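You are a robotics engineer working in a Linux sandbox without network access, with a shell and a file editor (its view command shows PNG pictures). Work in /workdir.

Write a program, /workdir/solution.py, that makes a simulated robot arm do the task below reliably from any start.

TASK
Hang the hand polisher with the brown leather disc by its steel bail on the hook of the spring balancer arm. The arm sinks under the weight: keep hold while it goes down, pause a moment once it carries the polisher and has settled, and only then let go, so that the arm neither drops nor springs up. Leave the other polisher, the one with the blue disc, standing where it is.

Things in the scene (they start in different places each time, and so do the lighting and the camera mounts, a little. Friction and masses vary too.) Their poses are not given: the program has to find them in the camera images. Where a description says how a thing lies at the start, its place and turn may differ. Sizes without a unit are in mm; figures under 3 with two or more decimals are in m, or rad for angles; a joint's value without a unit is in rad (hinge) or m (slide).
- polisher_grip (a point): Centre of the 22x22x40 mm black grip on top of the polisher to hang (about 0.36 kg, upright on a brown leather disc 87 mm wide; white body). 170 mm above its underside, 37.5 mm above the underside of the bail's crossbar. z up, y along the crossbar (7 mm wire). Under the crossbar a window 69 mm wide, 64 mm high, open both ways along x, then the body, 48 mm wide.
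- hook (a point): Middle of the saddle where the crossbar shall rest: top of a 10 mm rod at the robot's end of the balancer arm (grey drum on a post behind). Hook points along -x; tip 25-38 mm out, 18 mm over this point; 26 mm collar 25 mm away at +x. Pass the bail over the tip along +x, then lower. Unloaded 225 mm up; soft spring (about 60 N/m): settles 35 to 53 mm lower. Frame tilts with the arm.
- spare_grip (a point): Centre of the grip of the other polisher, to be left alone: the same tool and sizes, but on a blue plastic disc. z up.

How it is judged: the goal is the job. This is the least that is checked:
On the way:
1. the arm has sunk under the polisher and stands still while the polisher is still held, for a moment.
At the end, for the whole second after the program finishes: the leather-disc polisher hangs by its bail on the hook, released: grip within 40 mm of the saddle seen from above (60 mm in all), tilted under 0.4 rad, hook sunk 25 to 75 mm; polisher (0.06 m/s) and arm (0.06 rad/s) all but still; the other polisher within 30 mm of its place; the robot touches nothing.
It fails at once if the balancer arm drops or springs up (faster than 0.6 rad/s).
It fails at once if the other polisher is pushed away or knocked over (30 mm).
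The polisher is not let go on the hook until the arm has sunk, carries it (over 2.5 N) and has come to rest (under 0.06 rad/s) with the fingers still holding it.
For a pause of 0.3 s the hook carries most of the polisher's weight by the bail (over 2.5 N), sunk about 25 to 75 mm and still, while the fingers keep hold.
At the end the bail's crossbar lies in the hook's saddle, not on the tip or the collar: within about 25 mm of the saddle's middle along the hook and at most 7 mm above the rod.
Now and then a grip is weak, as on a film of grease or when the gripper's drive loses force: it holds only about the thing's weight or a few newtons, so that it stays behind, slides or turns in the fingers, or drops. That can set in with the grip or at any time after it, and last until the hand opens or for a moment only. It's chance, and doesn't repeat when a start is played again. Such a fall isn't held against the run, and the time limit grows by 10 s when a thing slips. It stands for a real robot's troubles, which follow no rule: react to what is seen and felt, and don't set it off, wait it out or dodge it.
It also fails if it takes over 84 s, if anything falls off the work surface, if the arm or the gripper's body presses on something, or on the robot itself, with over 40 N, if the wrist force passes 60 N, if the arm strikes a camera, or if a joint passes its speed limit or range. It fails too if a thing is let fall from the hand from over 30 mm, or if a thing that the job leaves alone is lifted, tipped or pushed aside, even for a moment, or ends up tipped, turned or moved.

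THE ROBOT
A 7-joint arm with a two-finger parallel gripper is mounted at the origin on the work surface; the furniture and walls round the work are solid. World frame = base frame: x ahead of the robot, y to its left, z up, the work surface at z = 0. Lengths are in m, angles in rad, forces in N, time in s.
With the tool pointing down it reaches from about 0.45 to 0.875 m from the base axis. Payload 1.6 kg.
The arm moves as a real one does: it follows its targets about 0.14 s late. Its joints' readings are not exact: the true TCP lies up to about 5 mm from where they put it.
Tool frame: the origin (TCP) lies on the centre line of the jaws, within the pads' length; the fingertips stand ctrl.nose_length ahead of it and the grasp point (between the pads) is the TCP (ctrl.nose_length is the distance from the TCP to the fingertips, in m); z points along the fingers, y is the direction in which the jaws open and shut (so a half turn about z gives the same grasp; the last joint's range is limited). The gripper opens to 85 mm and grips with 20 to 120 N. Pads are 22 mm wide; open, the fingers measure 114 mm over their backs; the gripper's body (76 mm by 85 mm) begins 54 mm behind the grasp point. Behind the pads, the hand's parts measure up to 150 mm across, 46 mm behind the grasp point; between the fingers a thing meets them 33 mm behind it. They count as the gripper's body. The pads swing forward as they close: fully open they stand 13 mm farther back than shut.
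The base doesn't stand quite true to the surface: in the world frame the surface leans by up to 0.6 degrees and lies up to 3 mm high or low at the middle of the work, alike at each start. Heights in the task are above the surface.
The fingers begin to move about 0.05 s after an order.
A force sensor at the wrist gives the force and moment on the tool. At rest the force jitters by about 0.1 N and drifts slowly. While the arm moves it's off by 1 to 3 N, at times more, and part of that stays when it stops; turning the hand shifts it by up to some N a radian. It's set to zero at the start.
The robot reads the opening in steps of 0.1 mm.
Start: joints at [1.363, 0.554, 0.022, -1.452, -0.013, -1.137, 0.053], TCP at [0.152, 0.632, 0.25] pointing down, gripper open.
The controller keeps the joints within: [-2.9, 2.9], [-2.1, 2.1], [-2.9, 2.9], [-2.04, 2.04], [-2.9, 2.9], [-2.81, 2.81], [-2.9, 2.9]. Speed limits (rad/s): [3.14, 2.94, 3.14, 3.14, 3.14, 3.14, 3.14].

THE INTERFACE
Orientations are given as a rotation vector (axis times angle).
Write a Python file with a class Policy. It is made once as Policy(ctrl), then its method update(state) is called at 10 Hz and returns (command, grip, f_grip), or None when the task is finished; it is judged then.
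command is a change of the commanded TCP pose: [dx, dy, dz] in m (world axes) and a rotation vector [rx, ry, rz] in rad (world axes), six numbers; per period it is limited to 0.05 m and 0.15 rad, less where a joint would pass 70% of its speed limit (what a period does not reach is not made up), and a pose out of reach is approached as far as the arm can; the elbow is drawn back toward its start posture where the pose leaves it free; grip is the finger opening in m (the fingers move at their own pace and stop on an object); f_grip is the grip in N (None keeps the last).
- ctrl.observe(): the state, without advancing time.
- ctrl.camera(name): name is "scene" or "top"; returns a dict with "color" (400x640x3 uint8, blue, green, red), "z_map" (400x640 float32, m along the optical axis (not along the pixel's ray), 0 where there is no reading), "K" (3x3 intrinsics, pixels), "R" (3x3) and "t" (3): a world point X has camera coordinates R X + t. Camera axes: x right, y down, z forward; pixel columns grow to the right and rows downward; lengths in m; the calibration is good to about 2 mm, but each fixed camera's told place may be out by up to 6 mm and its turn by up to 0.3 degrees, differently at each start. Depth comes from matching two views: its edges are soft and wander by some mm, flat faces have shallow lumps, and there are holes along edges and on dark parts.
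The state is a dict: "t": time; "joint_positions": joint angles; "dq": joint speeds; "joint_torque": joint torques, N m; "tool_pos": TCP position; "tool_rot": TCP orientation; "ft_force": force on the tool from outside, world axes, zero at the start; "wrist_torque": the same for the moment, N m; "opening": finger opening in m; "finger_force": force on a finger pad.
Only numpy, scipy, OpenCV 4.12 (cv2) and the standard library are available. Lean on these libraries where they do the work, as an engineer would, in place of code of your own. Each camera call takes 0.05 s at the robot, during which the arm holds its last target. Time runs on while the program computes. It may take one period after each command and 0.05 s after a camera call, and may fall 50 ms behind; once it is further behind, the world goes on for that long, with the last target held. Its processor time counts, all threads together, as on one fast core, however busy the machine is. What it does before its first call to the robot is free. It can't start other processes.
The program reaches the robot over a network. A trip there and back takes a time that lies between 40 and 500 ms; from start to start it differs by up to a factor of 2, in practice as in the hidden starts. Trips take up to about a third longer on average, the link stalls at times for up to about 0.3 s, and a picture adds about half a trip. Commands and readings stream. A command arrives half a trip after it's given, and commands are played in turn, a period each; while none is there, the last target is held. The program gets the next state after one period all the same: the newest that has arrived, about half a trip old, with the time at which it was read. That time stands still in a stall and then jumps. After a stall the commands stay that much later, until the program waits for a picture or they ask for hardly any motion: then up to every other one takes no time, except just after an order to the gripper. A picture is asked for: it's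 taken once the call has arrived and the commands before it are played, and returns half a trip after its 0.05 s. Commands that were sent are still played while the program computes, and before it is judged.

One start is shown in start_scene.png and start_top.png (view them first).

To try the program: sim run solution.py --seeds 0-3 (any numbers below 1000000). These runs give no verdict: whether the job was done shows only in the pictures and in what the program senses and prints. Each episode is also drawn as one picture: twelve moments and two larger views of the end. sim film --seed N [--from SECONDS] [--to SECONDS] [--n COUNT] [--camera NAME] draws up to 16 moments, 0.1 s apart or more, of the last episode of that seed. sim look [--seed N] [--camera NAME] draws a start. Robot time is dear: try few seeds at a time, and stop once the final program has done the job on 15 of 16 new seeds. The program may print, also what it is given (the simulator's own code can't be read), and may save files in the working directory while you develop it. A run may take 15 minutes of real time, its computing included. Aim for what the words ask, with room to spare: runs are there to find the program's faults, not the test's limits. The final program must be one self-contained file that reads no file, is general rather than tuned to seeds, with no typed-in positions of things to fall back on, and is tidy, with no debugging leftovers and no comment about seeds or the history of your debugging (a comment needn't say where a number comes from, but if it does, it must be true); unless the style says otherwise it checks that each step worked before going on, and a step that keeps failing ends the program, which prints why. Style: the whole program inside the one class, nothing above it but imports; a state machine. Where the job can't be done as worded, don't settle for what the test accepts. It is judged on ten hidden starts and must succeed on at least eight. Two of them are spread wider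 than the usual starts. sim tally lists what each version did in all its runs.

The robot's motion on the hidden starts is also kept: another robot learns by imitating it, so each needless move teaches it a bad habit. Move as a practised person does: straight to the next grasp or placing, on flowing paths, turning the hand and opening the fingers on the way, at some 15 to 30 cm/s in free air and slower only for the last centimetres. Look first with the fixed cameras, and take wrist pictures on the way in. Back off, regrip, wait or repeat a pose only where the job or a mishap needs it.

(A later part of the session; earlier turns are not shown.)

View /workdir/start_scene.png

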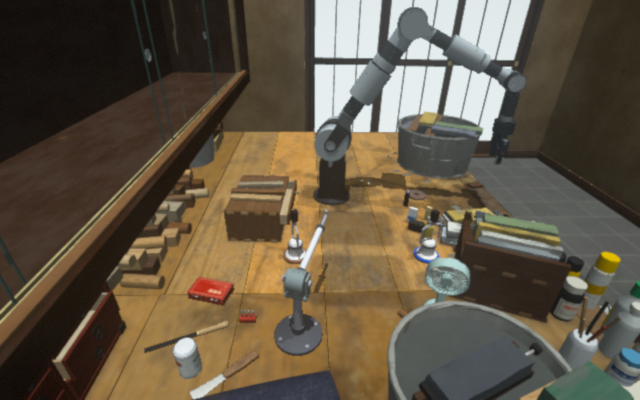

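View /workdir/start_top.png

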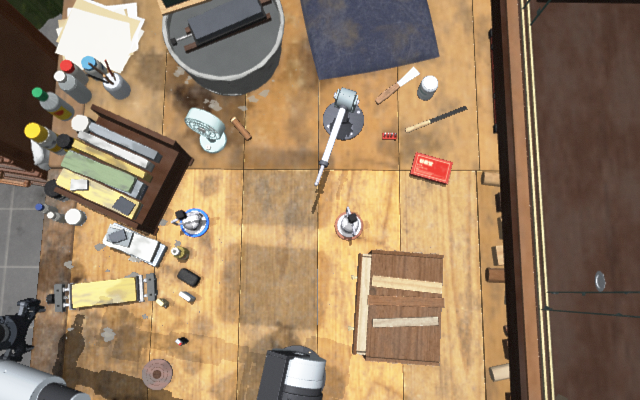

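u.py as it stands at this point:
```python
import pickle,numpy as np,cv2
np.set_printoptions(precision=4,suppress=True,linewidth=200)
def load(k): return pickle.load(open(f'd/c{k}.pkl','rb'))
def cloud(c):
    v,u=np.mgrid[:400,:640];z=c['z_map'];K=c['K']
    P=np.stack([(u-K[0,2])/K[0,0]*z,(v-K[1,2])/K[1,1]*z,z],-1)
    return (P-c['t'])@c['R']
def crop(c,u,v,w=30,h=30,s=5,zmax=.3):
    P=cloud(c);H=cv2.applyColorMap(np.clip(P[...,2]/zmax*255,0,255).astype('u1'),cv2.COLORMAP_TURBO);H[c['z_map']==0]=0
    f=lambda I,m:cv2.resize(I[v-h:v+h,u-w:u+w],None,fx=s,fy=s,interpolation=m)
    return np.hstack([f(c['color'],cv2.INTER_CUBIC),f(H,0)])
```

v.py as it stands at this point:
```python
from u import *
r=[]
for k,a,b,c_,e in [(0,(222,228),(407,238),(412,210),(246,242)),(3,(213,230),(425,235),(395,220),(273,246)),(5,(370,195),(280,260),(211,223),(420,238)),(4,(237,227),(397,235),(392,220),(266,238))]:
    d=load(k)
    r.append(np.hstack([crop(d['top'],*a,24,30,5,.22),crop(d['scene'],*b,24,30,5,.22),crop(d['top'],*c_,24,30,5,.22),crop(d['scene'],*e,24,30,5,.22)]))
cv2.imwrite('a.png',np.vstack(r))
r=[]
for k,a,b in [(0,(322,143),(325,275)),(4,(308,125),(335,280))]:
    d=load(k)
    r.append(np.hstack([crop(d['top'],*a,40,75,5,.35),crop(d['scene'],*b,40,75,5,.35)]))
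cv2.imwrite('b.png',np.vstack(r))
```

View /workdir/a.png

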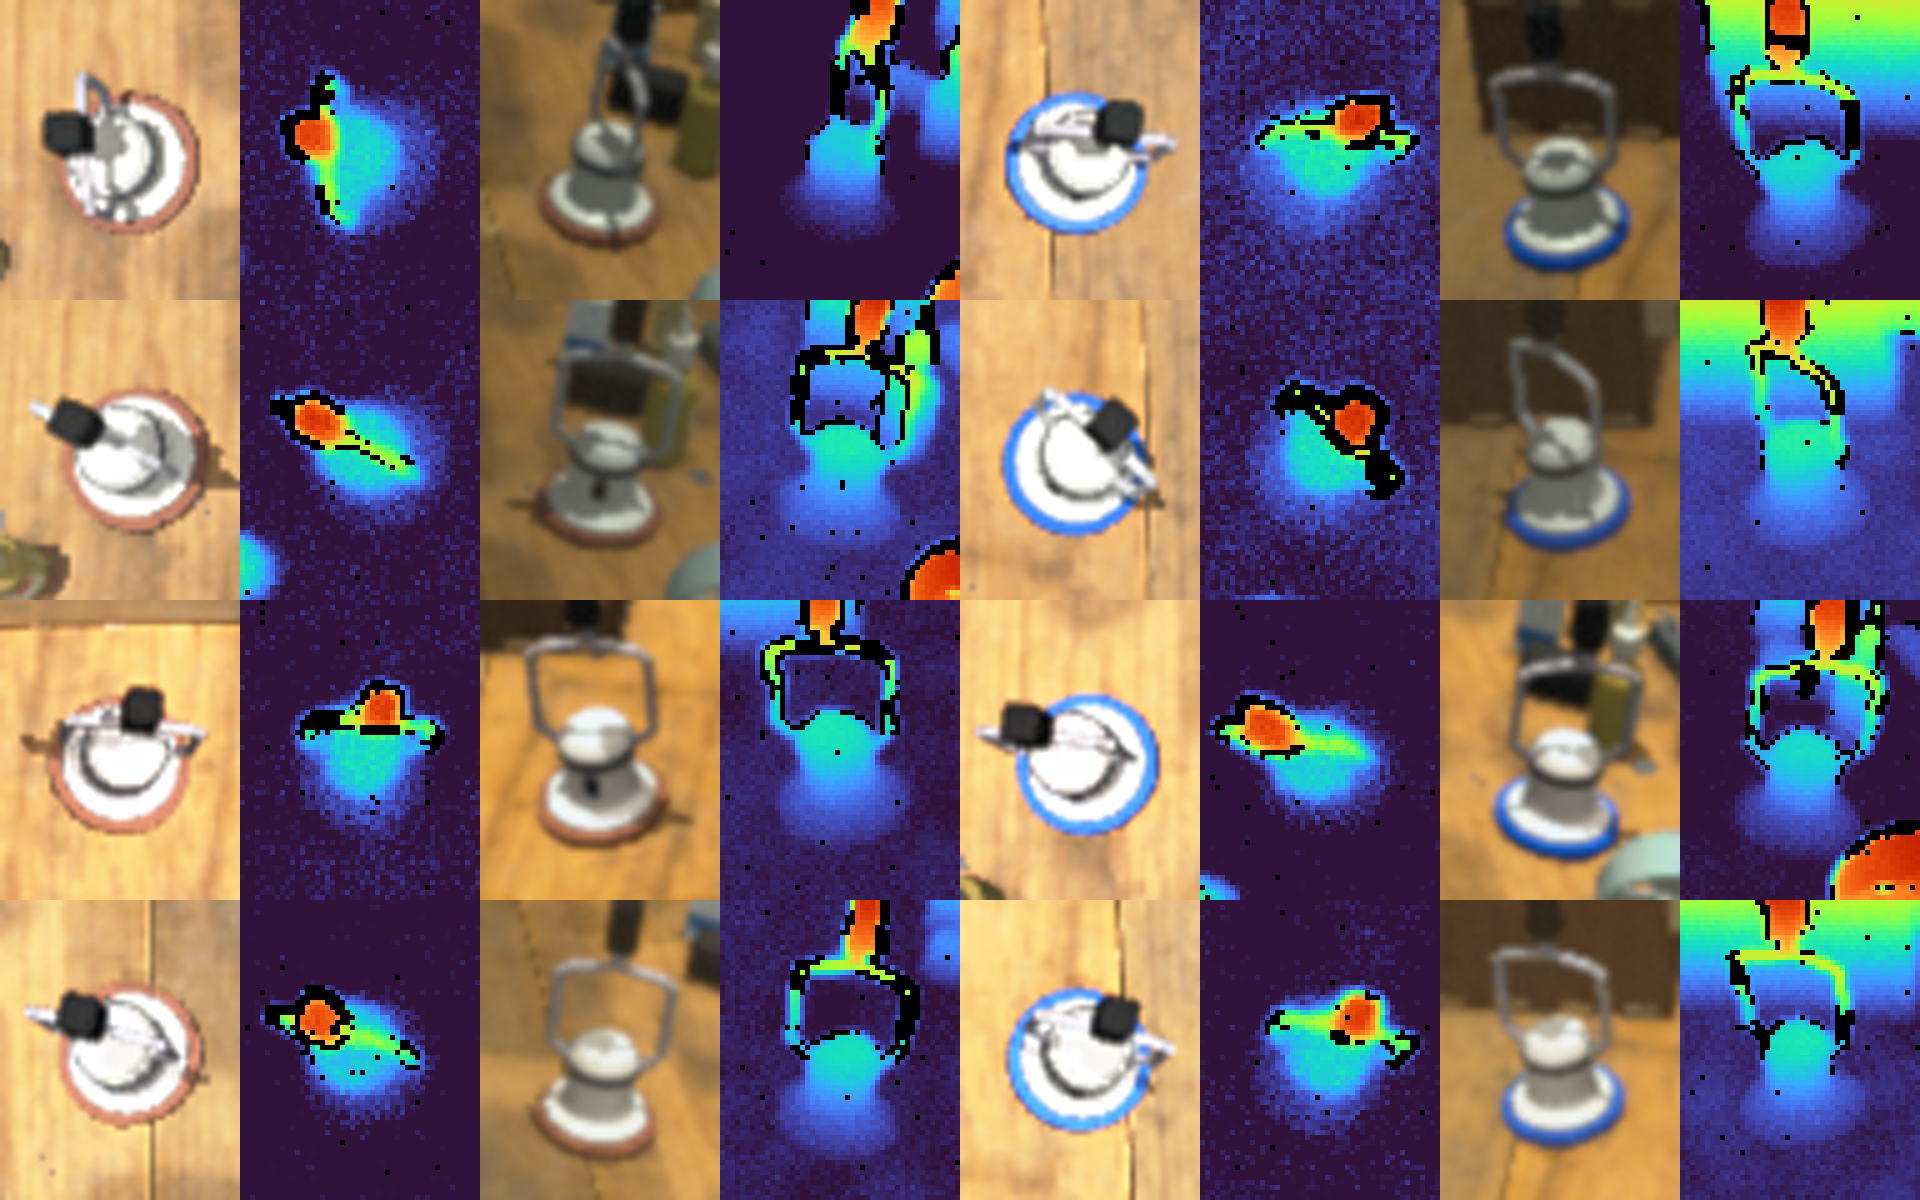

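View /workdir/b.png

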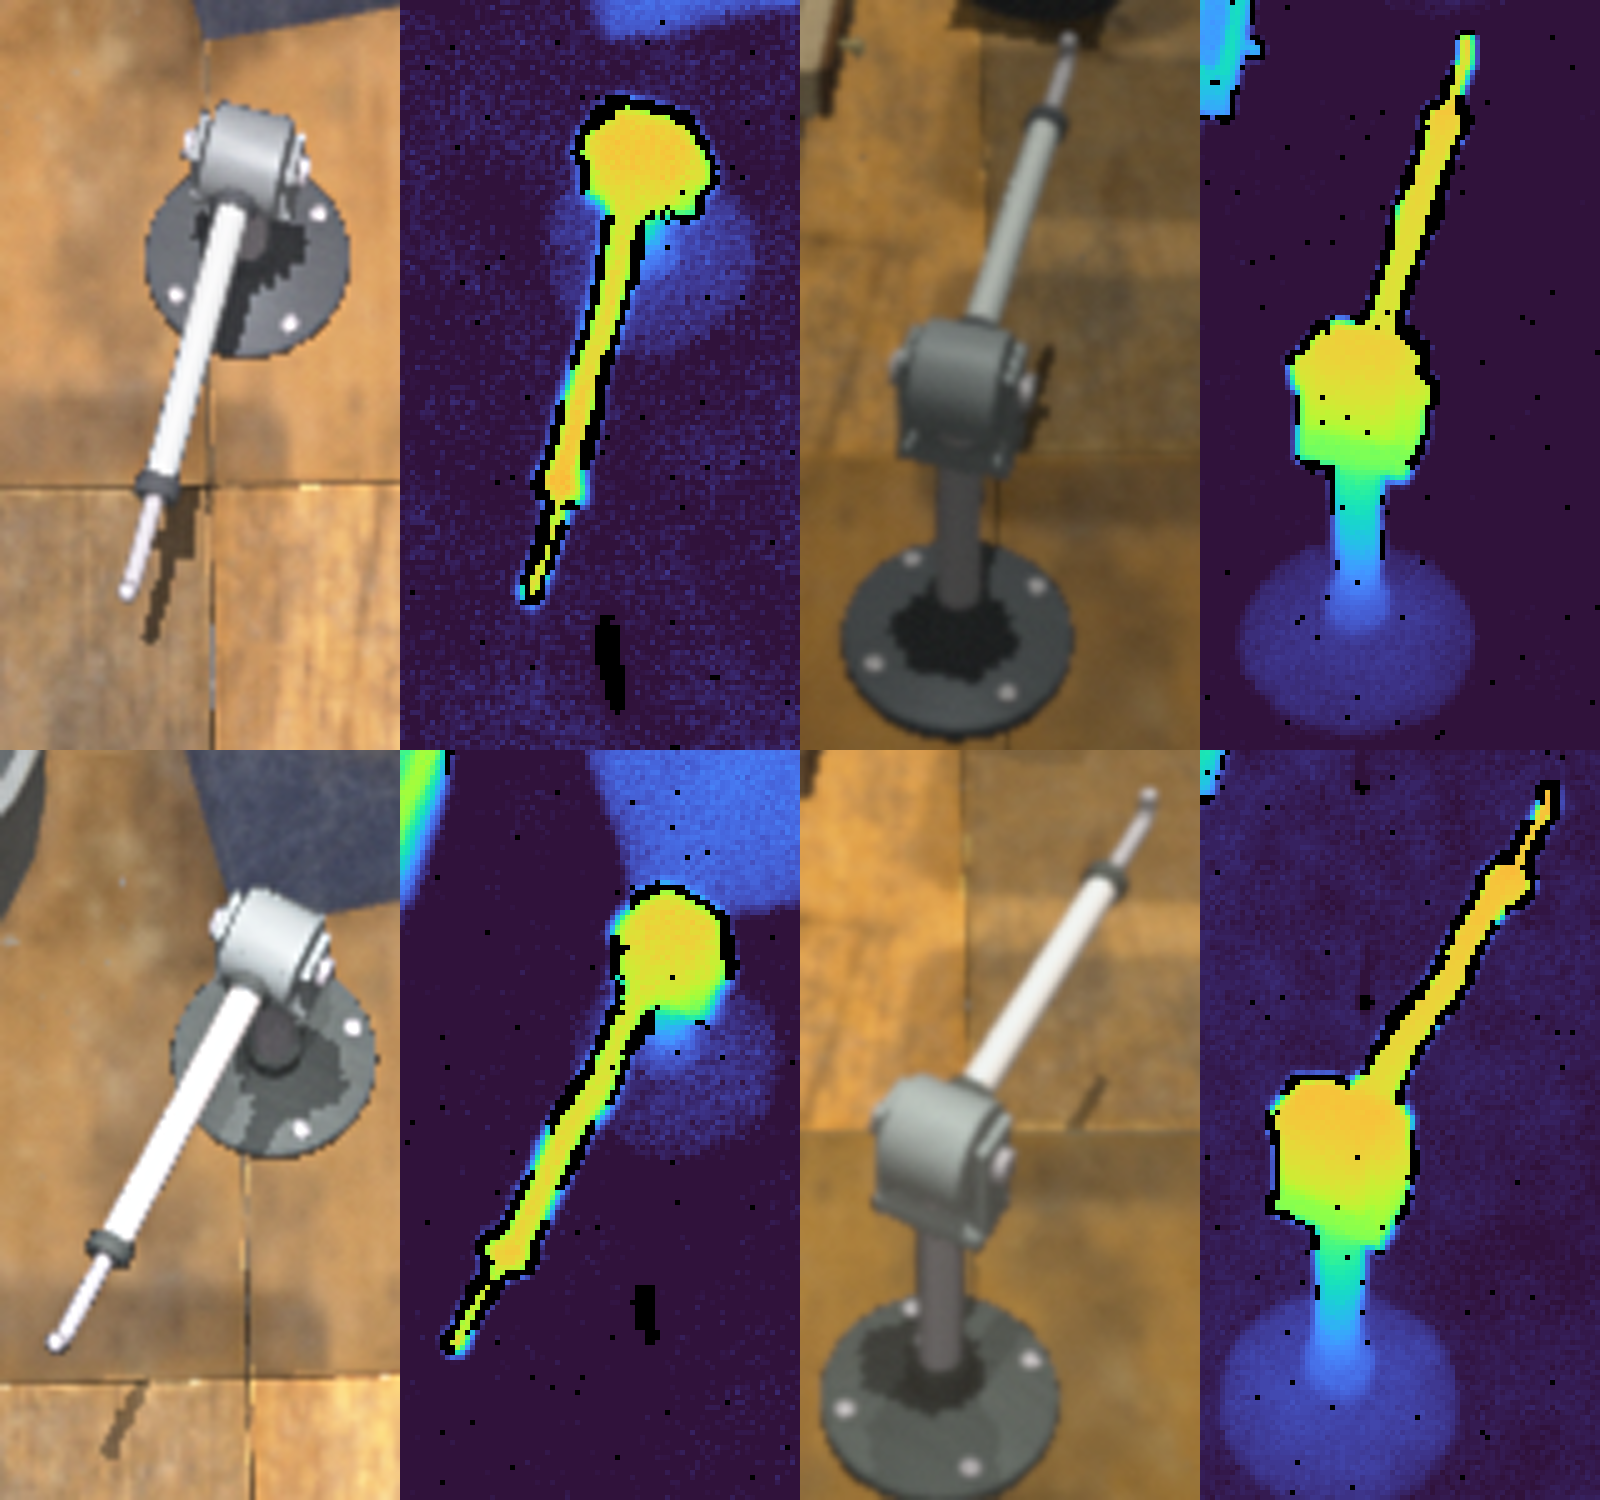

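```bash
cd /workdir; cat > v.py <<'E'
from u import *
from scipy import ndimage as ni
rows=[]
for k in range(6):
    d=load(k); print('---',k)
    row=[]
    for n in ('top','top2','scene','scene2'):
        c=d[n];P=cloud(c);ok=c['z_map']>0
        m=ok&(P[...,0]>.3)&(P[...,0]<.9)&(abs(P[...,1])<.35)&(abs(P[...,2])<.025)
        Q=P[m];A=np.c_[Q[:,0]-.6,Q[:,1],np.ones(len(Q))];w=np.ones(len(Q),bool)
        for th in(.01,.005,.004,.004):
            p=np.linalg.lstsq(A[w],Q[w,2],rcond=None)[0];w=abs(A@p-Q[:,2])<th
        H=P[...,2]-(p[0]*(P[...,0]-.6)+p[1]*P[...,1]+p[2])
        s=f'{n:7s}{p} sd {np.std((A@p-Q[:,2])[w]):.4f}'
        L,N=ni.label(ok&(H>.172)&(H<.2)&(P[...,0]>.35)&(P[...,0]<.7)&(abs(P[...,1])<.34)&(c['color'].max(2)<70))
        for i in range(1,N+1):
            if (L==i).sum()>10: s+=f' | {np.median(P[L==i],0)} {np.percentile(H[L==i],75):.4f} {(L==i).sum()}'
        print(s)
        m=ok&(H>.19)&(H<.3)&(P[...,0]>.45)&(P[...,0]<1)&(abs(P[...,1])<.15)
        Q=np.c_[P[m][:,:2],H[m]]
        if n=='top':
            o=np.median(Q[Q[:,0]<np.percentile(Q[:,0],35)],0);B=Q[Q[:,0]<np.percentile(Q[:,0],35)]
            ax=np.linalg.svd(B[:,:2]-B[:,:2].mean(0))[2][0];ax*=np.sign(ax[0]); print(o,ax)
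            I=np.full((330,960,3),255,'u1')
            for z in np.arange(.2,.27,.01): cv2.line(I,(0,int(160-(z-.2)*2400)),(960,int(160-(z-.2)*2400)),(200,200,200))
            for z in np.arange(0,960,24): cv2.line(I,(z,0),(z,330),(230,230,230))
        a=(Q[:,:2]-o[:2])@ax;b=(Q[:,:2]-o[:2])@[-ax[1],ax[0]]
        for x,y,z in zip(a,b,Q[:,2]):
            col=(255,0,0) if 'top' in n else (0,0,255)
            cv2.circle(I,(int(400+x*2400),int(160-(z-.2)*2400)),1,col);cv2.circle(I,(int(400+x*2400),int(260-y*2400)),1,col)
    rows.append(I)
cv2.imwrite('a.png',np.hstack([np.vstack(rows[:3]),np.vstack(rows[3:])]))
E
python3 v.py
```

View /workdir/a.png

```text
--- 0
top    [ 0.0003 -0.0105  0.0017] sd 0.0022 | [0.6284 0.3283 0.1807] 0.1920 18 | [ 0.4578 -0.3274  0.1871] 0.1850 35 | [0.4057 0.2405 0.1817] 0.1856 32
[ 0.6074 -0.0513  0.2094] [ 0.9678 -0.2519]
top2   [ 0.0003 -0.0098  0.0017] sd 0.0022 | [0.6297 0.3297 0.1855] 0.1908 18 | [ 0.455  -0.3254  0.1899] 0.1900 32 | [0.4074 0.2404 0.1818] 0.1864 31
scene  [ 0.0042 -0.0099 -0.0037] sd 0.0017 | [0.4169 0.2493 0.1749] 0.1864 30 | [ 0.4625 -0.3213  0.182 ] 0.1866 42 | [0.6413 0.3346 0.1858] 0.1960 25
scene2 [ 0.0039 -0.0105 -0.0037] sd 0.0017 | [0.4171 0.2512 0.1742] 0.1867 32 | [ 0.4566 -0.3208  0.1839] 0.1881 25 | [ 0.4688 -0.321   0.1755] 0.1782 13 | [0.6421 0.3333 0.1791] 0.1938 46
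--- 1
top    [ 0.0036 -0.0049  0.0096] sd 0.0022 | [0.6355 0.3304 0.193 ] 0.1927 20 | [ 0.4736 -0.2847  0.1953] 0.1866 22 | [0.4802 0.2347 0.1938] 0.1919 31
[0.6422 0.0318 0.2106] [ 0.9687 -0.2481]
top2   [ 0.0048 -0.0056  0.0097] sd 0.0022 | [0.6383 0.3321 0.1933] 0.1905 15 | [ 0.4716 -0.2852  0.1951] 0.1896 26 | [0.4804 0.2349 0.1913] 0.1870 31
scene  [ 0.0027 -0.0026 -0.0041] sd 0.0017 | [ 0.4753 -0.2923  0.1837] 0.1895 19 | [0.483  0.2374 0.1757] 0.1855 32 | [0.6379 0.3375 0.1835] 0.1926 18
scene2 [ 0.0025 -0.003  -0.004 ] sd 0.0017 | [ 0.4772 -0.2879  0.1765] 0.1849 30 | [0.4818 0.2353 0.1784] 0.1868 33 | [0.6397 0.3375 0.1839] 0.1940 25
--- 2
top    [ 0.0023 -0.002   0.0019] sd 0.0022 | [ 0.4665 -0.2862  0.189 ] 0.1909 35 | [0.367  0.2482 0.185 ] 0.1882 37
[0.6507 0.0262 0.2103] [ 0.9816 -0.1908]
top2   [ 0.0024 -0.0023  0.0017] sd 0.0022 | [ 0.469  -0.2866  0.1866] 0.1891 39 | [0.3665 0.2479 0.1847] 0.1877 38
scene  [ 0.0023 -0.0038 -0.0038] sd 0.0017 | [0.3852 0.2366 0.1764] 0.1856 19 | [ 0.4871 -0.2984  0.1806] 0.1875 38 | [0.646  0.3344 0.1804] 0.1937 49
scene2 [ 0.0022 -0.0044 -0.0037] sd 0.0017 | [0.3839 0.2362 0.1761] 0.1856 22 | [ 0.4807 -0.3016  0.1856] 0.1907 17 | [ 0.488  -0.2953  0.1732] 0.1768 15 | [0.6464 0.3335 0.1794] 0.1917 48
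--- 3
top    [ 0.0006 -0.0087  0.0019] sd 0.0022 | [0.6367 0.3324 0.1813] 0.1919 16 | [ 0.4515 -0.2622  0.1881] 0.1867 36 | [0.4226 0.2691 0.1831] 0.1892 38
[0.6174 0.013  0.2093] [ 0.944 -0.33 ]
top2   [ 0.0016 -0.0078  0.002 ] sd 0.0022 | [0.6342 0.3359 0.1855] 0.1922 13 | [ 0.4521 -0.2635  0.1878] 0.1877 38 | [0.4242 0.2694 0.1854] 0.1896 32
scene  [-0.002  -0.0026  0.0098] sd 0.0017 | [0.4281 0.2721 0.1908] 0.1844 24 | [ 0.4571 -0.259   0.192 ] 0.1855 51 | [0.6436 0.3353 0.1943] 0.1911 44
scene2 [-0.0019 -0.0029  0.0098] sd 0.0017 | [0.4282 0.2703 0.1917] 0.1860 28 | [ 0.4573 -0.2563  0.1948] 0.1880 49 | [0.646  0.3349 0.1946] 0.1923 45
--- 4
top    [-0.002  -0.0095 -0.0052] sd 0.0022 | [0.6259 0.3336 0.1786] 0.1899 16 | [ 0.4511 -0.2772  0.1827] 0.1886 32 | [0.4469 0.1836 0.1774] 0.1859 32
[ 0.6699 -0.0061  0.2111] [ 0.8833 -0.4689]
top2   [-0.0011 -0.0082 -0.005 ] sd 0.0022 | [0.6272 0.3355 0.1756] 0.1899 14 | [ 0.4511 -0.2769  0.1834] 0.1887 35 | [0.4466 0.182  0.1771] 0.1874 38
scene  [-0.0013 -0.0082  0.0046] sd 0.0018 | [0.4579 0.1774 0.1831] 0.1863 29 | [ 0.4656 -0.2784  0.1889] 0.1868 39 | [0.6406 0.3334 0.1888] 0.1932 53
scene2 [-0.0003 -0.0078  0.0046] sd 0.0017 | [ 0.4634 -0.2792  0.188 ] 0.1857 38 | [0.4571 0.1785 0.1857] 0.1849 26 | [0.6401 0.3337 0.189 ] 0.1935 45
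--- 5
top    [ 0.0012 -0.0077 -0.0031] sd 0.0022 | [0.6327 0.3332 0.1825] 0.1943 13 | [ 0.5165 -0.2088  0.1835] 0.1884 28 | [0.436  0.273  0.1802] 0.1879 45
[ 0.655  -0.0279  0.2108] [ 0.9368 -0.3498]
top2   [ 0.0012 -0.0072 -0.003 ] sd 0.0022 | [ 0.5175 -0.209   0.1823] 0.1877 30 | [0.4391 0.2759 0.1792] 0.1865 31
scene  [ 0.0011 -0.0092  0.0021] sd 0.0017 | [0.4504 0.27   0.1815] 0.1852 36 | [ 0.5304 -0.2115  0.1854] 0.1867 45 | [0.6464 0.3329 0.1838] 0.1915 61
scene2 [ 0.0013 -0.0091  0.0021] sd 0.0017 | [0.4507 0.2704 0.1819] 0.1872 37 | [ 0.5301 -0.2113  0.1855] 0.1870 40 | [0.6469 0.3335 0.1838] 0.1920 55
```

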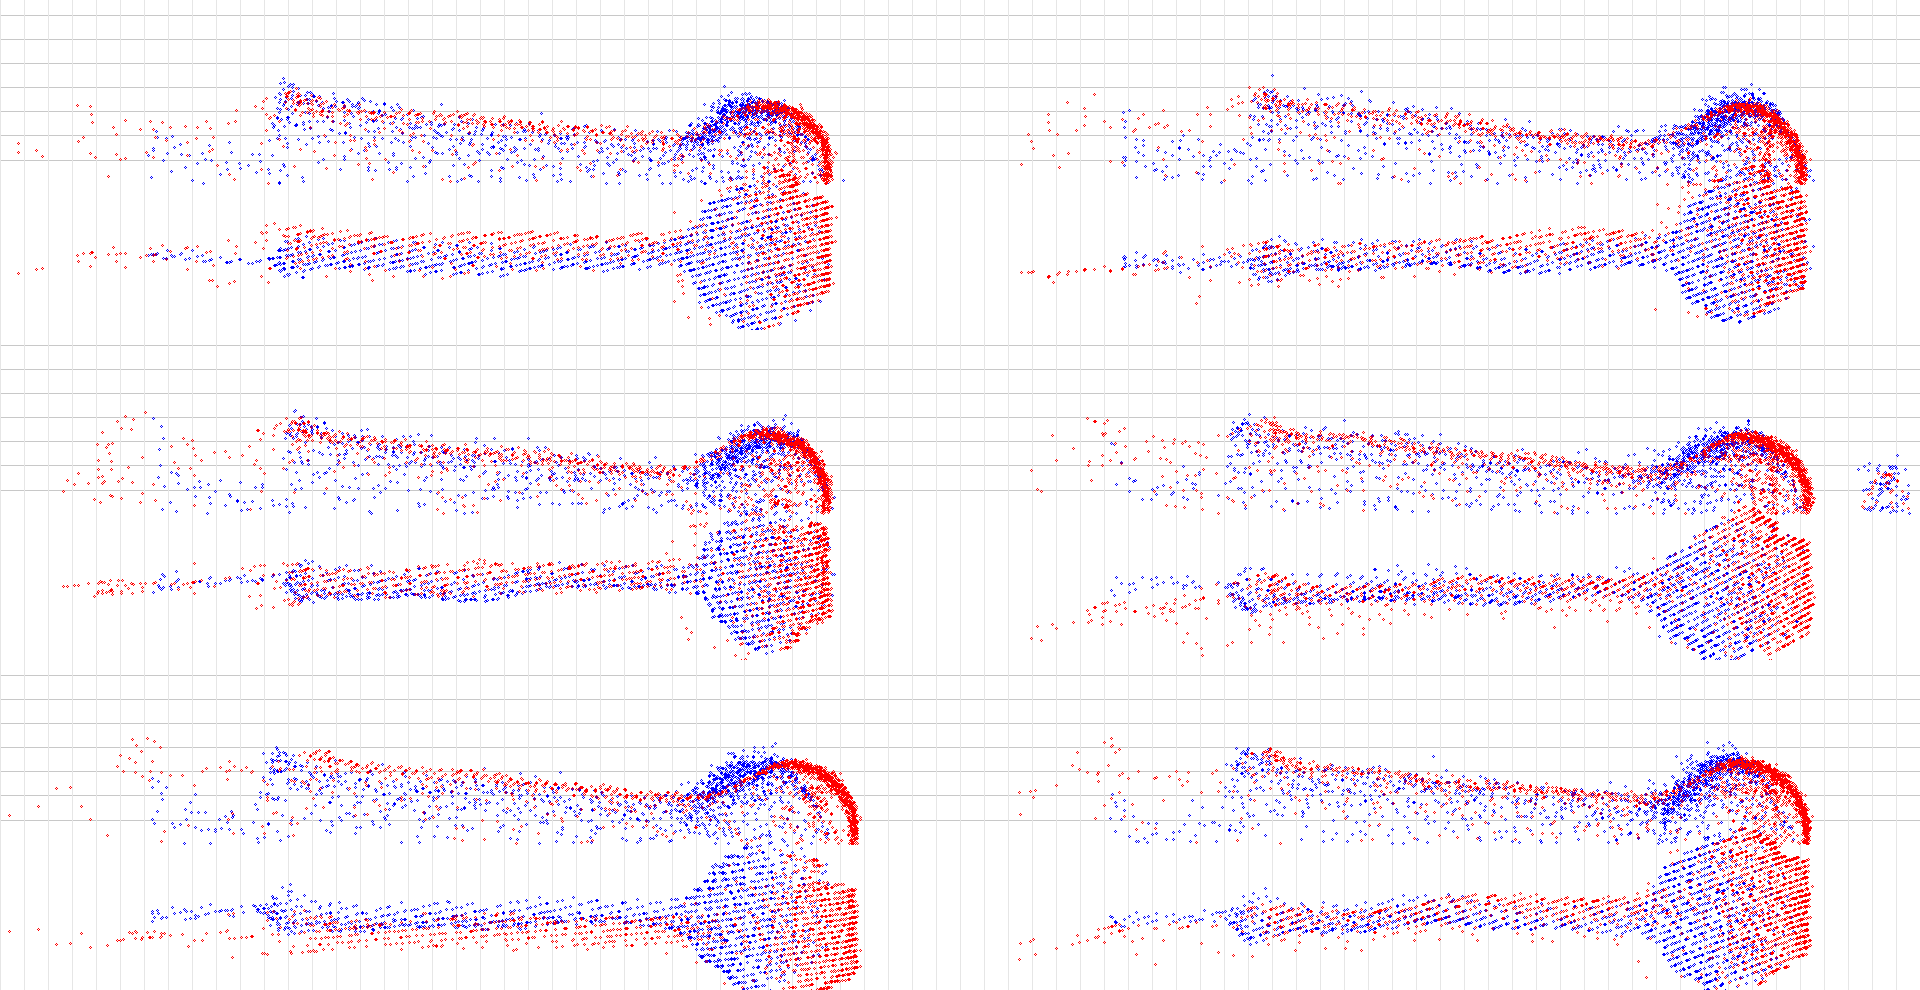

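```bash
cd /workdir; cat > per.py <<'E'
import cv2
import numpy as np
from scipy import ndimage, optimize


class Policy:
    # Polisher, heights above its underside (m).
    GRIP_Z, BAR_Z, DISC_R = 0.170, 0.1325, 0.0435
    # Balancer (m, rad).
    SADDLE_Z, ARM_LENGTH, ARM_TILT, COLLAR = 0.225, 0.220, 0.11, 0.025
    # Searched part of the bench: corner, cell size and cell counts in x and y.
    GRID_0, CELL, GRID_N = np.array([0.15, -0.55]), 0.0025, (360, 440)

    def prepare(self, view):
        """Add a point cloud, the bench plane and heights above it to a picture."""
        depth, K = view["z_map"], view["K"]
        v, u = np.indices(depth.shape, dtype=np.float32)
        rays = np.dstack([(u - K[0, 2]) / K[0, 0], (v - K[1, 2]) / K[1, 1], np.ones_like(u)])
        cloud = (rays * depth[..., None] - view["t"]) @ view["R"]
        p = cloud[::3, ::3][depth[::3, ::3] > 0]
        p = p[(abs(p[:, 0] - 0.6) < 0.3) & (abs(p[:, 1]) < 0.35) & (abs(p[:, 2]) < 0.03)]
        A, keep = np.c_[p[:, :2], np.ones(len(p))], np.ones(len(p), bool)
        for tolerance in (0.01, 0.005, 0.004, 0.004):
            plane = np.linalg.lstsq(A[keep], p[keep, 2], rcond=None)[0]
            keep = abs(A @ plane - p[:, 2]) < tolerance
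        cloud[..., 2] -= cloud[..., :2] @ plane[:2] + plane[2]
        lift = np.eye(4)
        lift[2, [0, 1, 3]] = plane
        colour = view["color"].astype(np.float32)
        return dict(cloud=cloud, seen=depth > 0, plane=plane, colour=colour,
                    height=np.where(depth > 0, cloud[..., 2], -1).astype(np.float32),
                    light=colour.min(2), P=K @ np.c_[view["R"], view["t"]] @ lift)

    @staticmethod
    def sample(view, image, points):
        """Image values where the points (x, y, height above the bench) appear."""
        q = points @ view["P"][:, :3].T + view["P"][:, 3]
        return ndimage.map_coordinates(image, [q[..., 1] / q[..., 2], q[..., 0] / q[..., 2]], order=1)

    def plan_view(self, view, image, height):
        """The image laid out on the search grid, true to place for things at this height."""
        cells = np.array([[0, self.CELL, self.GRID_0[0]], [self.CELL, 0, self.GRID_0[1]],
                          [0, 0, height], [0, 0, 1]])
        return cv2.warpPerspective(image.astype(np.float32), view["P"] @ cells, self.GRID_N[::-1],
                                   flags=cv2.INTER_LINEAR | cv2.WARP_INVERSE_MAP)

    def ring_mean(self, view, image, height, inner, outer):
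        """For each grid cell, the image's mean over a level ring round it."""
        n = int(outer / self.CELL) + 1
        r = np.hypot(*np.mgrid[-n:n + 1, -n:n + 1]) * self.CELL
        ring = ((r >= inner) & (r <= outer)).astype(np.float32)
        return cv2.filter2D(self.plan_view(view, image, height), -1, ring / ring.sum())

    def peaks(self, score, count, apart):
        score, found = score.copy(), []
        for _ in range(count):
            _, value, _, cell = cv2.minMaxLoc(score)
            found.append((value, self.GRID_0 + self.CELL * np.array(cell[::-1])))
            cv2.circle(score, cell, int(apart / self.CELL), -1e3, -1)
        return found

    @staticmethod
    def at_height(view, low, high, hole):
        """1 where the picture shows something in this band of heights, `hole` where it has no depth."""
        inside = (view["height"] > low) & (view["height"] < high)
        return np.where(view["seen"], inside, hole).astype(np.float32)

    def standing_polishers(self, top):
        bench = np.median(top["colour"].max(2)[abs(top["height"]) < 0.005])
        dark = np.clip(2 - top["colour"].max(2) / (0.33 * bench), 0, 1)
        white = np.clip((top["light"] / (top["colour"].max(2) + 1) - 0.65) / 0.2, 0, 1) * (1 - dark)
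        grip = self.ring_mean(top, dark * self.at_height(top, 0.14, 0.205, 0.8), 0.178, 0, 0.011)
        body = self.ring_mean(top, white * self.at_height(top, 0.04, 0.16, 0.8), 0.06, 0, 0.024)
        skirt = self.ring_mean(top, white, 0.016, 0.026, 0.035)
        clear = self.ring_mean(top, self.at_height(top, -0.02, 0.02, 0.5), 0, 0.05, 0.065)
        out=[]
        for score, xy in self.peaks(grip * body * skirt * clear, 4, 0.07):
            near = np.dstack([*(xy[:, None, None] + np.mgrid[-16:17, -16:17] * 0.001), np.full((33, 33), 0.175)])
            w = self.sample(top, dark, near)
            xy = np.average(near.reshape(-1, 3), 0, w.ravel() + 1e-9)[:2]
            turn = np.linspace(0, 2 * np.pi, 48, endpoint=False)
            rim = np.c_[xy + 0.041 * np.c_[np.cos(turn), np.sin(turn)], np.full(48, 0.008)]
            blue = np.mean(self.sample(top, (top["colour"][..., 0] - top["colour"][..., 2])/bench, rim))
            out.append((score,xy,blue))
        return out
E
cat > v.py <<'E'
from u import *
from per import Policy
import time
p=Policy();I=np.full((800,1600,3),255,'u1')
for z in range(0,800,40): cv2.line(I,(0,z),(1600,z),(220,220,220))
for z in range(0,1600,40): cv2.line(I,(z,0),(z,800),(220,220,220))
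for k in range(6):
    d=load(k);t=time.process_time();top=p.prepare(d['top']);t1=time.process_time();r=p.standing_polishers(top);print(k,t1-t,time.process_time()-t1,[(round(a,3),b,round(float(c),2)) for a,b,c in r])
    sc=p.prepare(d['scene'])
    for _,xy,_ in r[:2]:
        for j,v in enumerate((top,sc)):
            Q=v['cloud'][v['seen']];c=xy
            if j:
                m=(np.hypot(*(Q[:,:2]-xy).T)<.04)&(Q[:,2]>.063)&(Q[:,2]<.08);c=Q[m,:2].mean(0);print('   ',c-xy)
            R=np.hypot(*(Q[:,:2]-c).T)
            for a,z in zip(R[R<.07],Q[R<.07,2]): cv2.circle(I,(int(40+j*400+a*4000),int(760-z*4000)),1,(0,0,0))
cv2.imwrite('a.png',I[:,:800])
E
python3 v.py
```

View /workdir/a.png

```text
0 0.03370414399999999 0.0686655960000001 [(0.678, array([0.4074, 0.2438]), -0.35), (0.576, array([ 0.4552, -0.3284]), 0.42), (0.176, array([1.0116, 0.0943]), -0.06), (0.134, array([0.9386, 0.3507]), -0.12)]
    [0.0113 0.001 ]
    [0.01   0.0024]
1 0.02438406999999998 0.06092415299999998 [(0.635, array([0.4803, 0.2347]), -0.37), (0.597, array([ 0.4729, -0.2912]), 0.48), (0.176, array([1.0157, 0.1017]), -0.06), (0.161, array([0.9432, 0.3567]), -0.15)]
    [0.0002 0.0017]
    [0.0031 0.0066]
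2 0.01693396700000016 0.06099295599999999 [(0.621, array([ 0.4701, -0.2885]), 0.58), (0.615, array([0.367 , 0.2484]), -0.36), (0.161, array([1.0098, 0.1066]), -0.1), (0.128, array([0.9333, 0.3605]), -0.15)]
    [ 0.0125 -0.0049]
    [ 0.0169 -0.0115]
3 0.020902338000000187 0.06096634499999998 [(0.686, array([0.423 , 0.2717]), -0.38), (0.548, array([ 0.4506, -0.2627]), 0.45), (0.189, array([1.0183, 0.097 ]), -0.07), (0.15, array([0.9455, 0.3539]), -0.13)]
    [0.0027 0.0003]
    [0.0056 0.008 ]
4 0.018933737000000006 0.06051591299999992 [(0.643, array([0.4485, 0.1838]), -0.44), (0.585, array([ 0.4517, -0.2772]), 0.52), (0.153, array([1.0085, 0.0965]), -0.03), (0.141, array([0.9361, 0.3552]), -0.07)]
    [ 0.0079 -0.0044]
    [ 0.01  -0.002]
5 0.017897766000000148 0.05928733299999989 [(0.691, array([0.4386, 0.276 ]), 0.63), (0.624, array([ 0.517, -0.209]), -0.4), (0.175, array([1.015 , 0.0964]), -0.01), (0.14, array([0.9403, 0.3535]), -0.06)]
    [ 0.0097 -0.0053]
    [ 0.0136 -0.0036]
```

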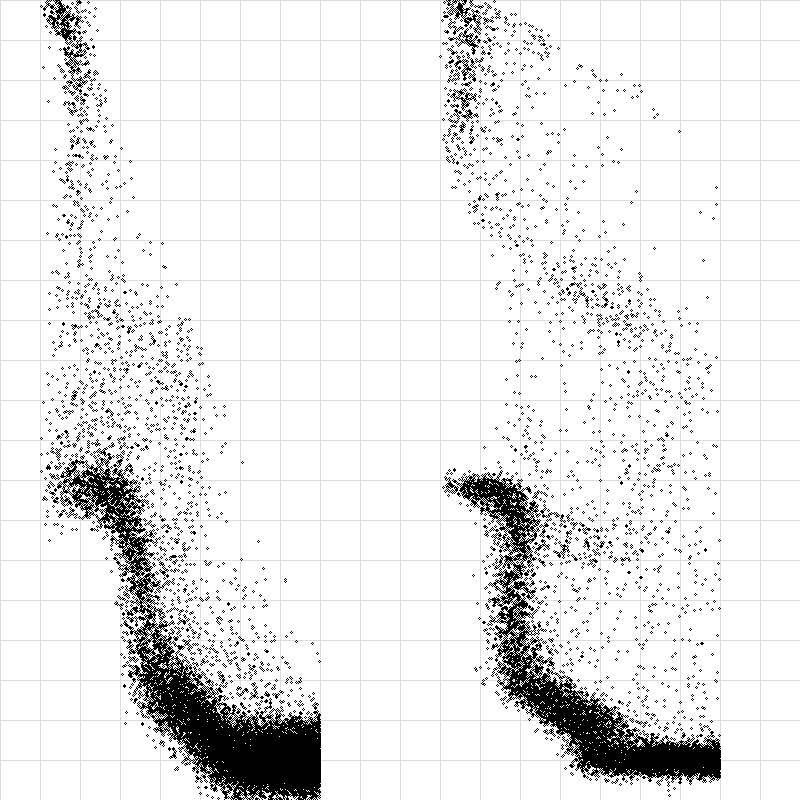

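```bash
cd /workdir; python3 - <<'E'
s=open('per.py').read()
s=s.replace("from scipy import ndimage, optimize","from scipy import ndimage, optimize\nfrom scipy.spatial.transform import Rotation")
s+='''
    OUTLINE = np.array([[0, 0.068], [0.014, 0.067], [0.023, 0.060], [0.022, 0.022],
                        [0.036, 0.012], [0.0435, 0.005], [0.0435, 0], [0, 0]])
    BAIL = np.array([[0.012, 0.135], [0.038, 0.130], [0.038, 0.072]])

    def off_body(self, points, foot, axis):
        """Distance of points from the surface of a polisher's body and disc."""
        h = (points - foot) @ axis
        p = np.c_[np.linalg.norm(points - foot - np.outer(h, axis), axis=1), h][:, None] - self.OUTLINE[:-1]
        edge = np.diff(self.OUTLINE, axis=0)
        along = np.clip((p * edge).sum(2) / (edge * edge).sum(1), 0, 1)
        return np.linalg.norm(p - along[..., None] * edge, axis=2).min(1)

    def fit_body(self, view, foot, free, axis=np.array([0, 0, 1.0])):
        """Shift a polisher's foot along the first `free` axes onto the depth points; also count those that fit."""
        p = view["cloud"][view["seen"] & (view["height"] > 0.01)]
        p = p[np.linalg.norm(p - foot - 0.03 * axis, axis=1) < 0.07]
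        if len(p) < 40:
            return foot, 0
        shifted = lambda d: foot + np.r_[d, np.zeros(3 - free)]
        d = np.zeros(free)
        for scale in (0.008, 0.003):
            d = optimize.least_squares(lambda d: self.off_body(p, shifted(d), axis), d, loss="arctan",
                                       f_scale=scale, x_scale=0.005, max_nfev=15, xtol=1e-3).x
        return shifted(d), int((self.off_body(p, shifted(d), axis) < 0.004).sum())

    def agreement(self, view, points, spread):
        """How well the depth picture bears out that something thin lies at these points."""
        q = points @ view["P"][:, :3].T + view["P"][:, 3]
        u = np.clip(np.rint(q[..., 0] / q[..., 2]).astype(int), 0, view["seen"].shape[1] - 1)
        v = np.clip(np.rint(q[..., 1] / q[..., 2]).astype(int), 0, view["seen"].shape[0] - 1)
        miss = np.linalg.norm(view["cloud"][v, u] - points, axis=-1)
        return np.where(view["seen"][v, u], np.exp(-0.5 * (miss / spread) ** 2), 0.6)

    def bail_yaw(self, views, feet):
        """Heading of the polisher's x axis, up to half a turn."""
        half = np.vstack([np.linspace(a, b, 14) for a, b in zip(self.BAIL, self.BAIL[1:])])
        y, z = np.vstack([half, half * [-1, 1]]).T
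        yaws = np.radians(np.arange(180))[:, None]
        wire = np.dstack([-np.sin(yaws) * y, np.cos(yaws) * y, z + 0 * yaws])
        score = sum(self.agreement(v, wire + f, 0.025).mean(1) for v, f in zip(views, feet))
        return yaws[ndimage.gaussian_filter1d(score, 5, mode="wrap").argmax(), 0]

    def arm_points(self, pivot, heading, s):
        """Points on the unloaded arm's axis, s from the pivot."""
        heading = np.asarray(heading)[..., None]
        return np.stack(np.broadcast_arrays(pivot[0] - np.cos(heading) * s, pivot[1] - np.sin(heading) * s,
                        self.SADDLE_Z - 0.005 + self.ARM_TILT * (s - self.ARM_LENGTH)), -1)

    def find_arm(self, top):
        """Rough pivot and heading of the balancer: a drum with a free-standing tube."""
        band = self.at_height(top, 0.18, 0.245, 0.5)
        drum = self.ring_mean(top, band, 0.215, 0, 0.024) - self.ring_mean(top, band, 0.215, 0.05, 0.07)
        headings, s, best = np.radians(np.arange(-85, 86)), np.linspace(0.05, 0.19, 40), (0, None, None)
        side = 0.025 * np.c_[-np.sin(headings), np.cos(headings), 0 * headings][:, None]
        for value, xy in self.peaks(drum, 6, 0.05):
            tube = self.arm_points(xy, headings, s)
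            flanks = np.maximum(self.sample(top, band, tube + side), self.sample(top, band, tube - side))
            score = ndimage.gaussian_filter1d((self.sample(top, band, tube) - flanks).mean(1), 1.5) * value
            print('     drum',round(value,2),xy,round(score.max(),2))
            if score.max() > best[0]:
                best = score.max(), xy, headings[score.argmax()]
        return best

    def fit_hook(self, view, pivot, heading):
        """Saddle (x, y) and heading of the hook: a line through the tube, then the dark collar on it."""
        p = view["cloud"][(view["height"] > 0.195) & (view["height"] < 0.245)][:, :2]
        for width in (0.03, 0.015, 0.012):
            along = -np.array([np.cos(heading), np.sin(heading)])
            across = np.array([-along[1], along[0]])
            s, b = (p - pivot) @ along, (p - pivot) @ across
            tube = (s > 0.055) & (s < 0.215) & (abs(b) < width)
            if tube.sum() < 40:
                return None
            slope, offset = np.polyfit(s[tube], b[tube], 1)
            pivot, heading = pivot + offset * across, heading + np.arctan(slope)
        s = np.arange(0.15, 0.24, 0.001)
        light = ndimage.gaussian_filter1d(self.sample(view, view["light"], self.arm_points(pivot, heading, s) + [0, 0, 0.007]), 2)
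        dip = np.minimum(light[:-24], light[24:]) - light[12:-12]
        collar = s[12 + dip.argmax()]
        print('     collar',round(collar,3),dip.max(),light[12+dip.argmax()],tube.sum())
        return np.r_[self.arm_points(pivot, heading, np.array([collar + self.COLLAR]))[0, :2], heading]
'''
open('per.py','w').write(s)
E
cat > v.py <<'E'
from u import *
from per import Policy
import time
p=Policy();rows=[]
def draw(v,pts,c,w,s):
    pr=lambda X:(lambda q:q[...,:2]/q[...,2:])(X@v['P'][:,:3].T+v['P'][:,3])
    u0,v0=pr(c).astype(int)-w
    I=cv2.resize(v['colour'][v0:v0+2*w,u0:u0+2*w].astype('u1'),None,fx=s,fy=s,interpolation=cv2.INTER_CUBIC)
    for q in pr(pts): cv2.circle(I,tuple(((q-[u0,v0]+.5)*s).astype(int).tolist()),1,(0,0,255),-1)
    return I
for k in range(6):
    d=load(k);V=[p.prepare(d['top']),p.prepare(d['scene'])];r=p.standing_polishers(V[0]);row=[]
    t=time.process_time()
    for _,xy,_ in r[:2]:
        F=[p.fit_body(v,np.r_[xy,0],2) for v in V];print(k,xy,F)
        F=[np.r_[xy,0],F[1][0]]
        y=p.bail_yaw(V,F);print('  yaw',np.degrees([y,p.bail_yaw(V[:1],F[:1]),p.bail_yaw(V[1:],F[1:])]))
        half = np.vstack([np.linspace(a, b, 5) for a, b in zip(p.BAIL, p.BAIL[1:])]);a,z=np.vstack([half,half*[-1,1]]).T
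        w=np.c_[-np.sin(y)*a,np.cos(y)*a,z];T=np.linspace(0,6.28,16);w=np.vstack([w,np.c_[.0435*np.cos(T),.0435*np.sin(T),0*T+.004],[[0,0,.17]]])
        row+=[draw(v,w+f,f+[0,0,.09],32,4) for v,f in zip(V,F)]
    sc,pv,h=p.find_arm(V[0])
    for v in V:
        H=p.fit_hook(v,pv,h);print('  hook',H)
        s=np.array([-.038,-.025,0,.025,.22]);w=np.c_[H[0]+s*np.cos(H[2]),H[1]+s*np.sin(H[2]),.225-.11*s+[.013,0,0,0,0]]
        row.append(draw(v,w,w[2],32,4))
    print(time.process_time()-t)
    rows.append(np.hstack(row))
cv2.imwrite('a.png',np.vstack(rows))
E
python3 v.py
```

View /workdir/a.png

```text
0 [0.4074 0.2438] [(array([0.4081, 0.2392, 0.    ]), 275), (array([0.4111, 0.2467, 0.    ]), 287)]
  yaw [94. 95. 92.]
0 [ 0.4552 -0.3284] [(array([ 0.4517, -0.3286,  0.    ]), 260), (array([ 0.459 , -0.3262,  0.    ]), 353)]
  yaw [172. 173. 171.]
     drum 0.95 [ 0.7425 -0.0875] 0.89
     drum 0.85 [1.0475 0.3475] 0.06
     drum 0.77 [0.96  0.265] 0.02
     drum 0.75 [0.705 0.245] 0.02
     drum 0.61 [0.46 0.45] 0.02
     drum 0.53 [0.9825 0.22  ] 0.03
     collar 0.189 123.076 111.62754 194
  hook [ 0.5359 -0.0317 -0.258 ]
     collar 0.193 61.059708 70.561874 177
  hook [ 0.5333 -0.0259 -0.2526]
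0.13778245199999994
1 [0.4803 0.2347] [(array([0.4822, 0.2325, 0.    ]), 241), (array([0.4769, 0.2371, 0.    ]), 358)]
  yaw [159. 159. 167.]
1 [ 0.4729 -0.2912] [(array([ 0.4716, -0.2919,  0.    ]), 253), (array([ 0.4704, -0.2888,  0.    ]), 353)]
  yaw [143. 144. 142.]
     drum 0.93 [0.7875 0.0025] 0.86
     drum 0.91 [1.0475 0.3475] 0.02
     drum 0.78 [0.7075 0.255 ] 0.03
     drum 0.76 [0.9725 0.2575] 0.01
     drum 0.6 [0.4625 0.45  ] 0.01
     drum 0.53 [0.5175 0.4375] 0.04
     collar 0.192 127.668526 109.86689 197
  hook [ 0.5755  0.0484 -0.2298]
     collar 0.2 71.548615 78.04866 210
  hook [ 0.5682  0.0527 -0.2233]
0.12241558900000005
2 [ 0.4701 -0.2885] [(array([ 0.4684, -0.2859,  0.    ]), 258), (array([ 0.4797, -0.2989,  0.    ]), 358)]
  yaw [174. 174. 175.]
2 [0.367  0.2484] [(array([0.368 , 0.2483, 0.    ]), 287), (array([0.3763, 0.2392, 0.    ]), 269)]
  yaw [103. 104. 100.]
     drum 0.96 [0.7875 0.    ] 0.89
     drum 0.78 [0.955  0.2775] 0.01
     drum 0.77 [0.9975 0.1525] 0.04
     drum 0.68 [0.7    0.2625] 0.02
     drum 0.66 [0.9925 0.2025] 0.02
     drum 0.57 [0.455 0.455] 0.02
     collar 0.188 105.52312 121.629776 205
  hook [ 0.5784  0.0403 -0.1847]
     collar 0.183 47.633125 84.73275 166
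  hook [ 0.5822  0.0337 -0.1741]
0.12950624899999985
3 [0.423  0.2717] [(array([0.4221, 0.2673, 0.    ]), 258), (array([0.4212, 0.2727, 0.    ]), 320)]
  yaw [156. 155. 167.]
3 [ 0.4506 -0.2627] [(array([ 0.4516, -0.265 ,  0.    ]), 282), (array([ 0.4504, -0.2616,  0.    ]), 339)]
  yaw [136. 137. 136.]
     drum 0.95 [ 0.7625 -0.0375] 0.89
     drum 0.91 [1.0475 0.3475] 0.04
     drum 0.76 [0.9675 0.2675] 0.01
     drum 0.74 [0.7075 0.2525] 0.01
     drum 0.64 [0.465 0.45 ] 0.05
     drum 0.55 [1.0175 0.1225] 0.01
     collar 0.192 112.0849 121.35217 210
  hook [ 0.5577  0.0343 -0.3388]
     collar 0.199 57.951828 79.87381 194
  hook [ 0.551   0.0358 -0.2966]
0.11668629399999997
4 [0.4485 0.1838] [(array([0.4445, 0.1829, 0.    ]), 241), (array([0.4517, 0.1784, 0.    ]), 343)]
  yaw [162. 162. 158.]
4 [ 0.4517 -0.2772] [(array([ 0.4474, -0.2794,  0.    ]), 290), (array([ 0.4581, -0.2838,  0.    ]), 289)]
  yaw [166. 166. 165.]
     drum 0.95 [ 0.795 -0.08 ] 0.82
     drum 0.83 [1.0475 0.3525] 0.13
     drum 0.78 [0.7025 0.255 ] 0.08
     drum 0.77 [0.96  0.265] 0.01
     drum 0.6 [0.4575 0.455 ] 0.01
     drum 0.55 [1.01 0.12] 0.03
     collar 0.19 120.83403 128.6753 215
  hook [ 0.6076  0.0246 -0.4737]
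     collar 0.19 82.67371 101.48019 208
  hook [ 0.6077  0.0244 -0.4695]
0.11167210299999963
5 [0.4386 0.276 ] [(array([0.4368, 0.2714, 0.    ]), 244), (array([0.4434, 0.271 , 0.    ]), 339)]
  yaw [171. 171. 171.]
5 [ 0.517 -0.209] [(array([ 0.5126, -0.2112,  0.    ]), 250), (array([ 0.5262, -0.2138,  0.    ]), 387)]
  yaw [172. 173. 168.]
     drum 0.96 [ 0.785 -0.075] 0.85
     drum 0.86 [1.0475 0.3525] 0.03
     drum 0.77 [0.9675 0.2575] 0.01
     drum 0.69 [0.705 0.255] 0.02
     drum 0.57 [1.01   0.1225] 0.02
     drum 0.55 [0.985 0.21 ] 0.02
     collar 0.186 117.904655 114.52224 196
  hook [ 0.5867 -0.0028 -0.3498]
     collar 0.185 86.85132 98.39635 187
  hook [ 0.5871 -0.0055 -0.301 ]
0.11943933600000012
```

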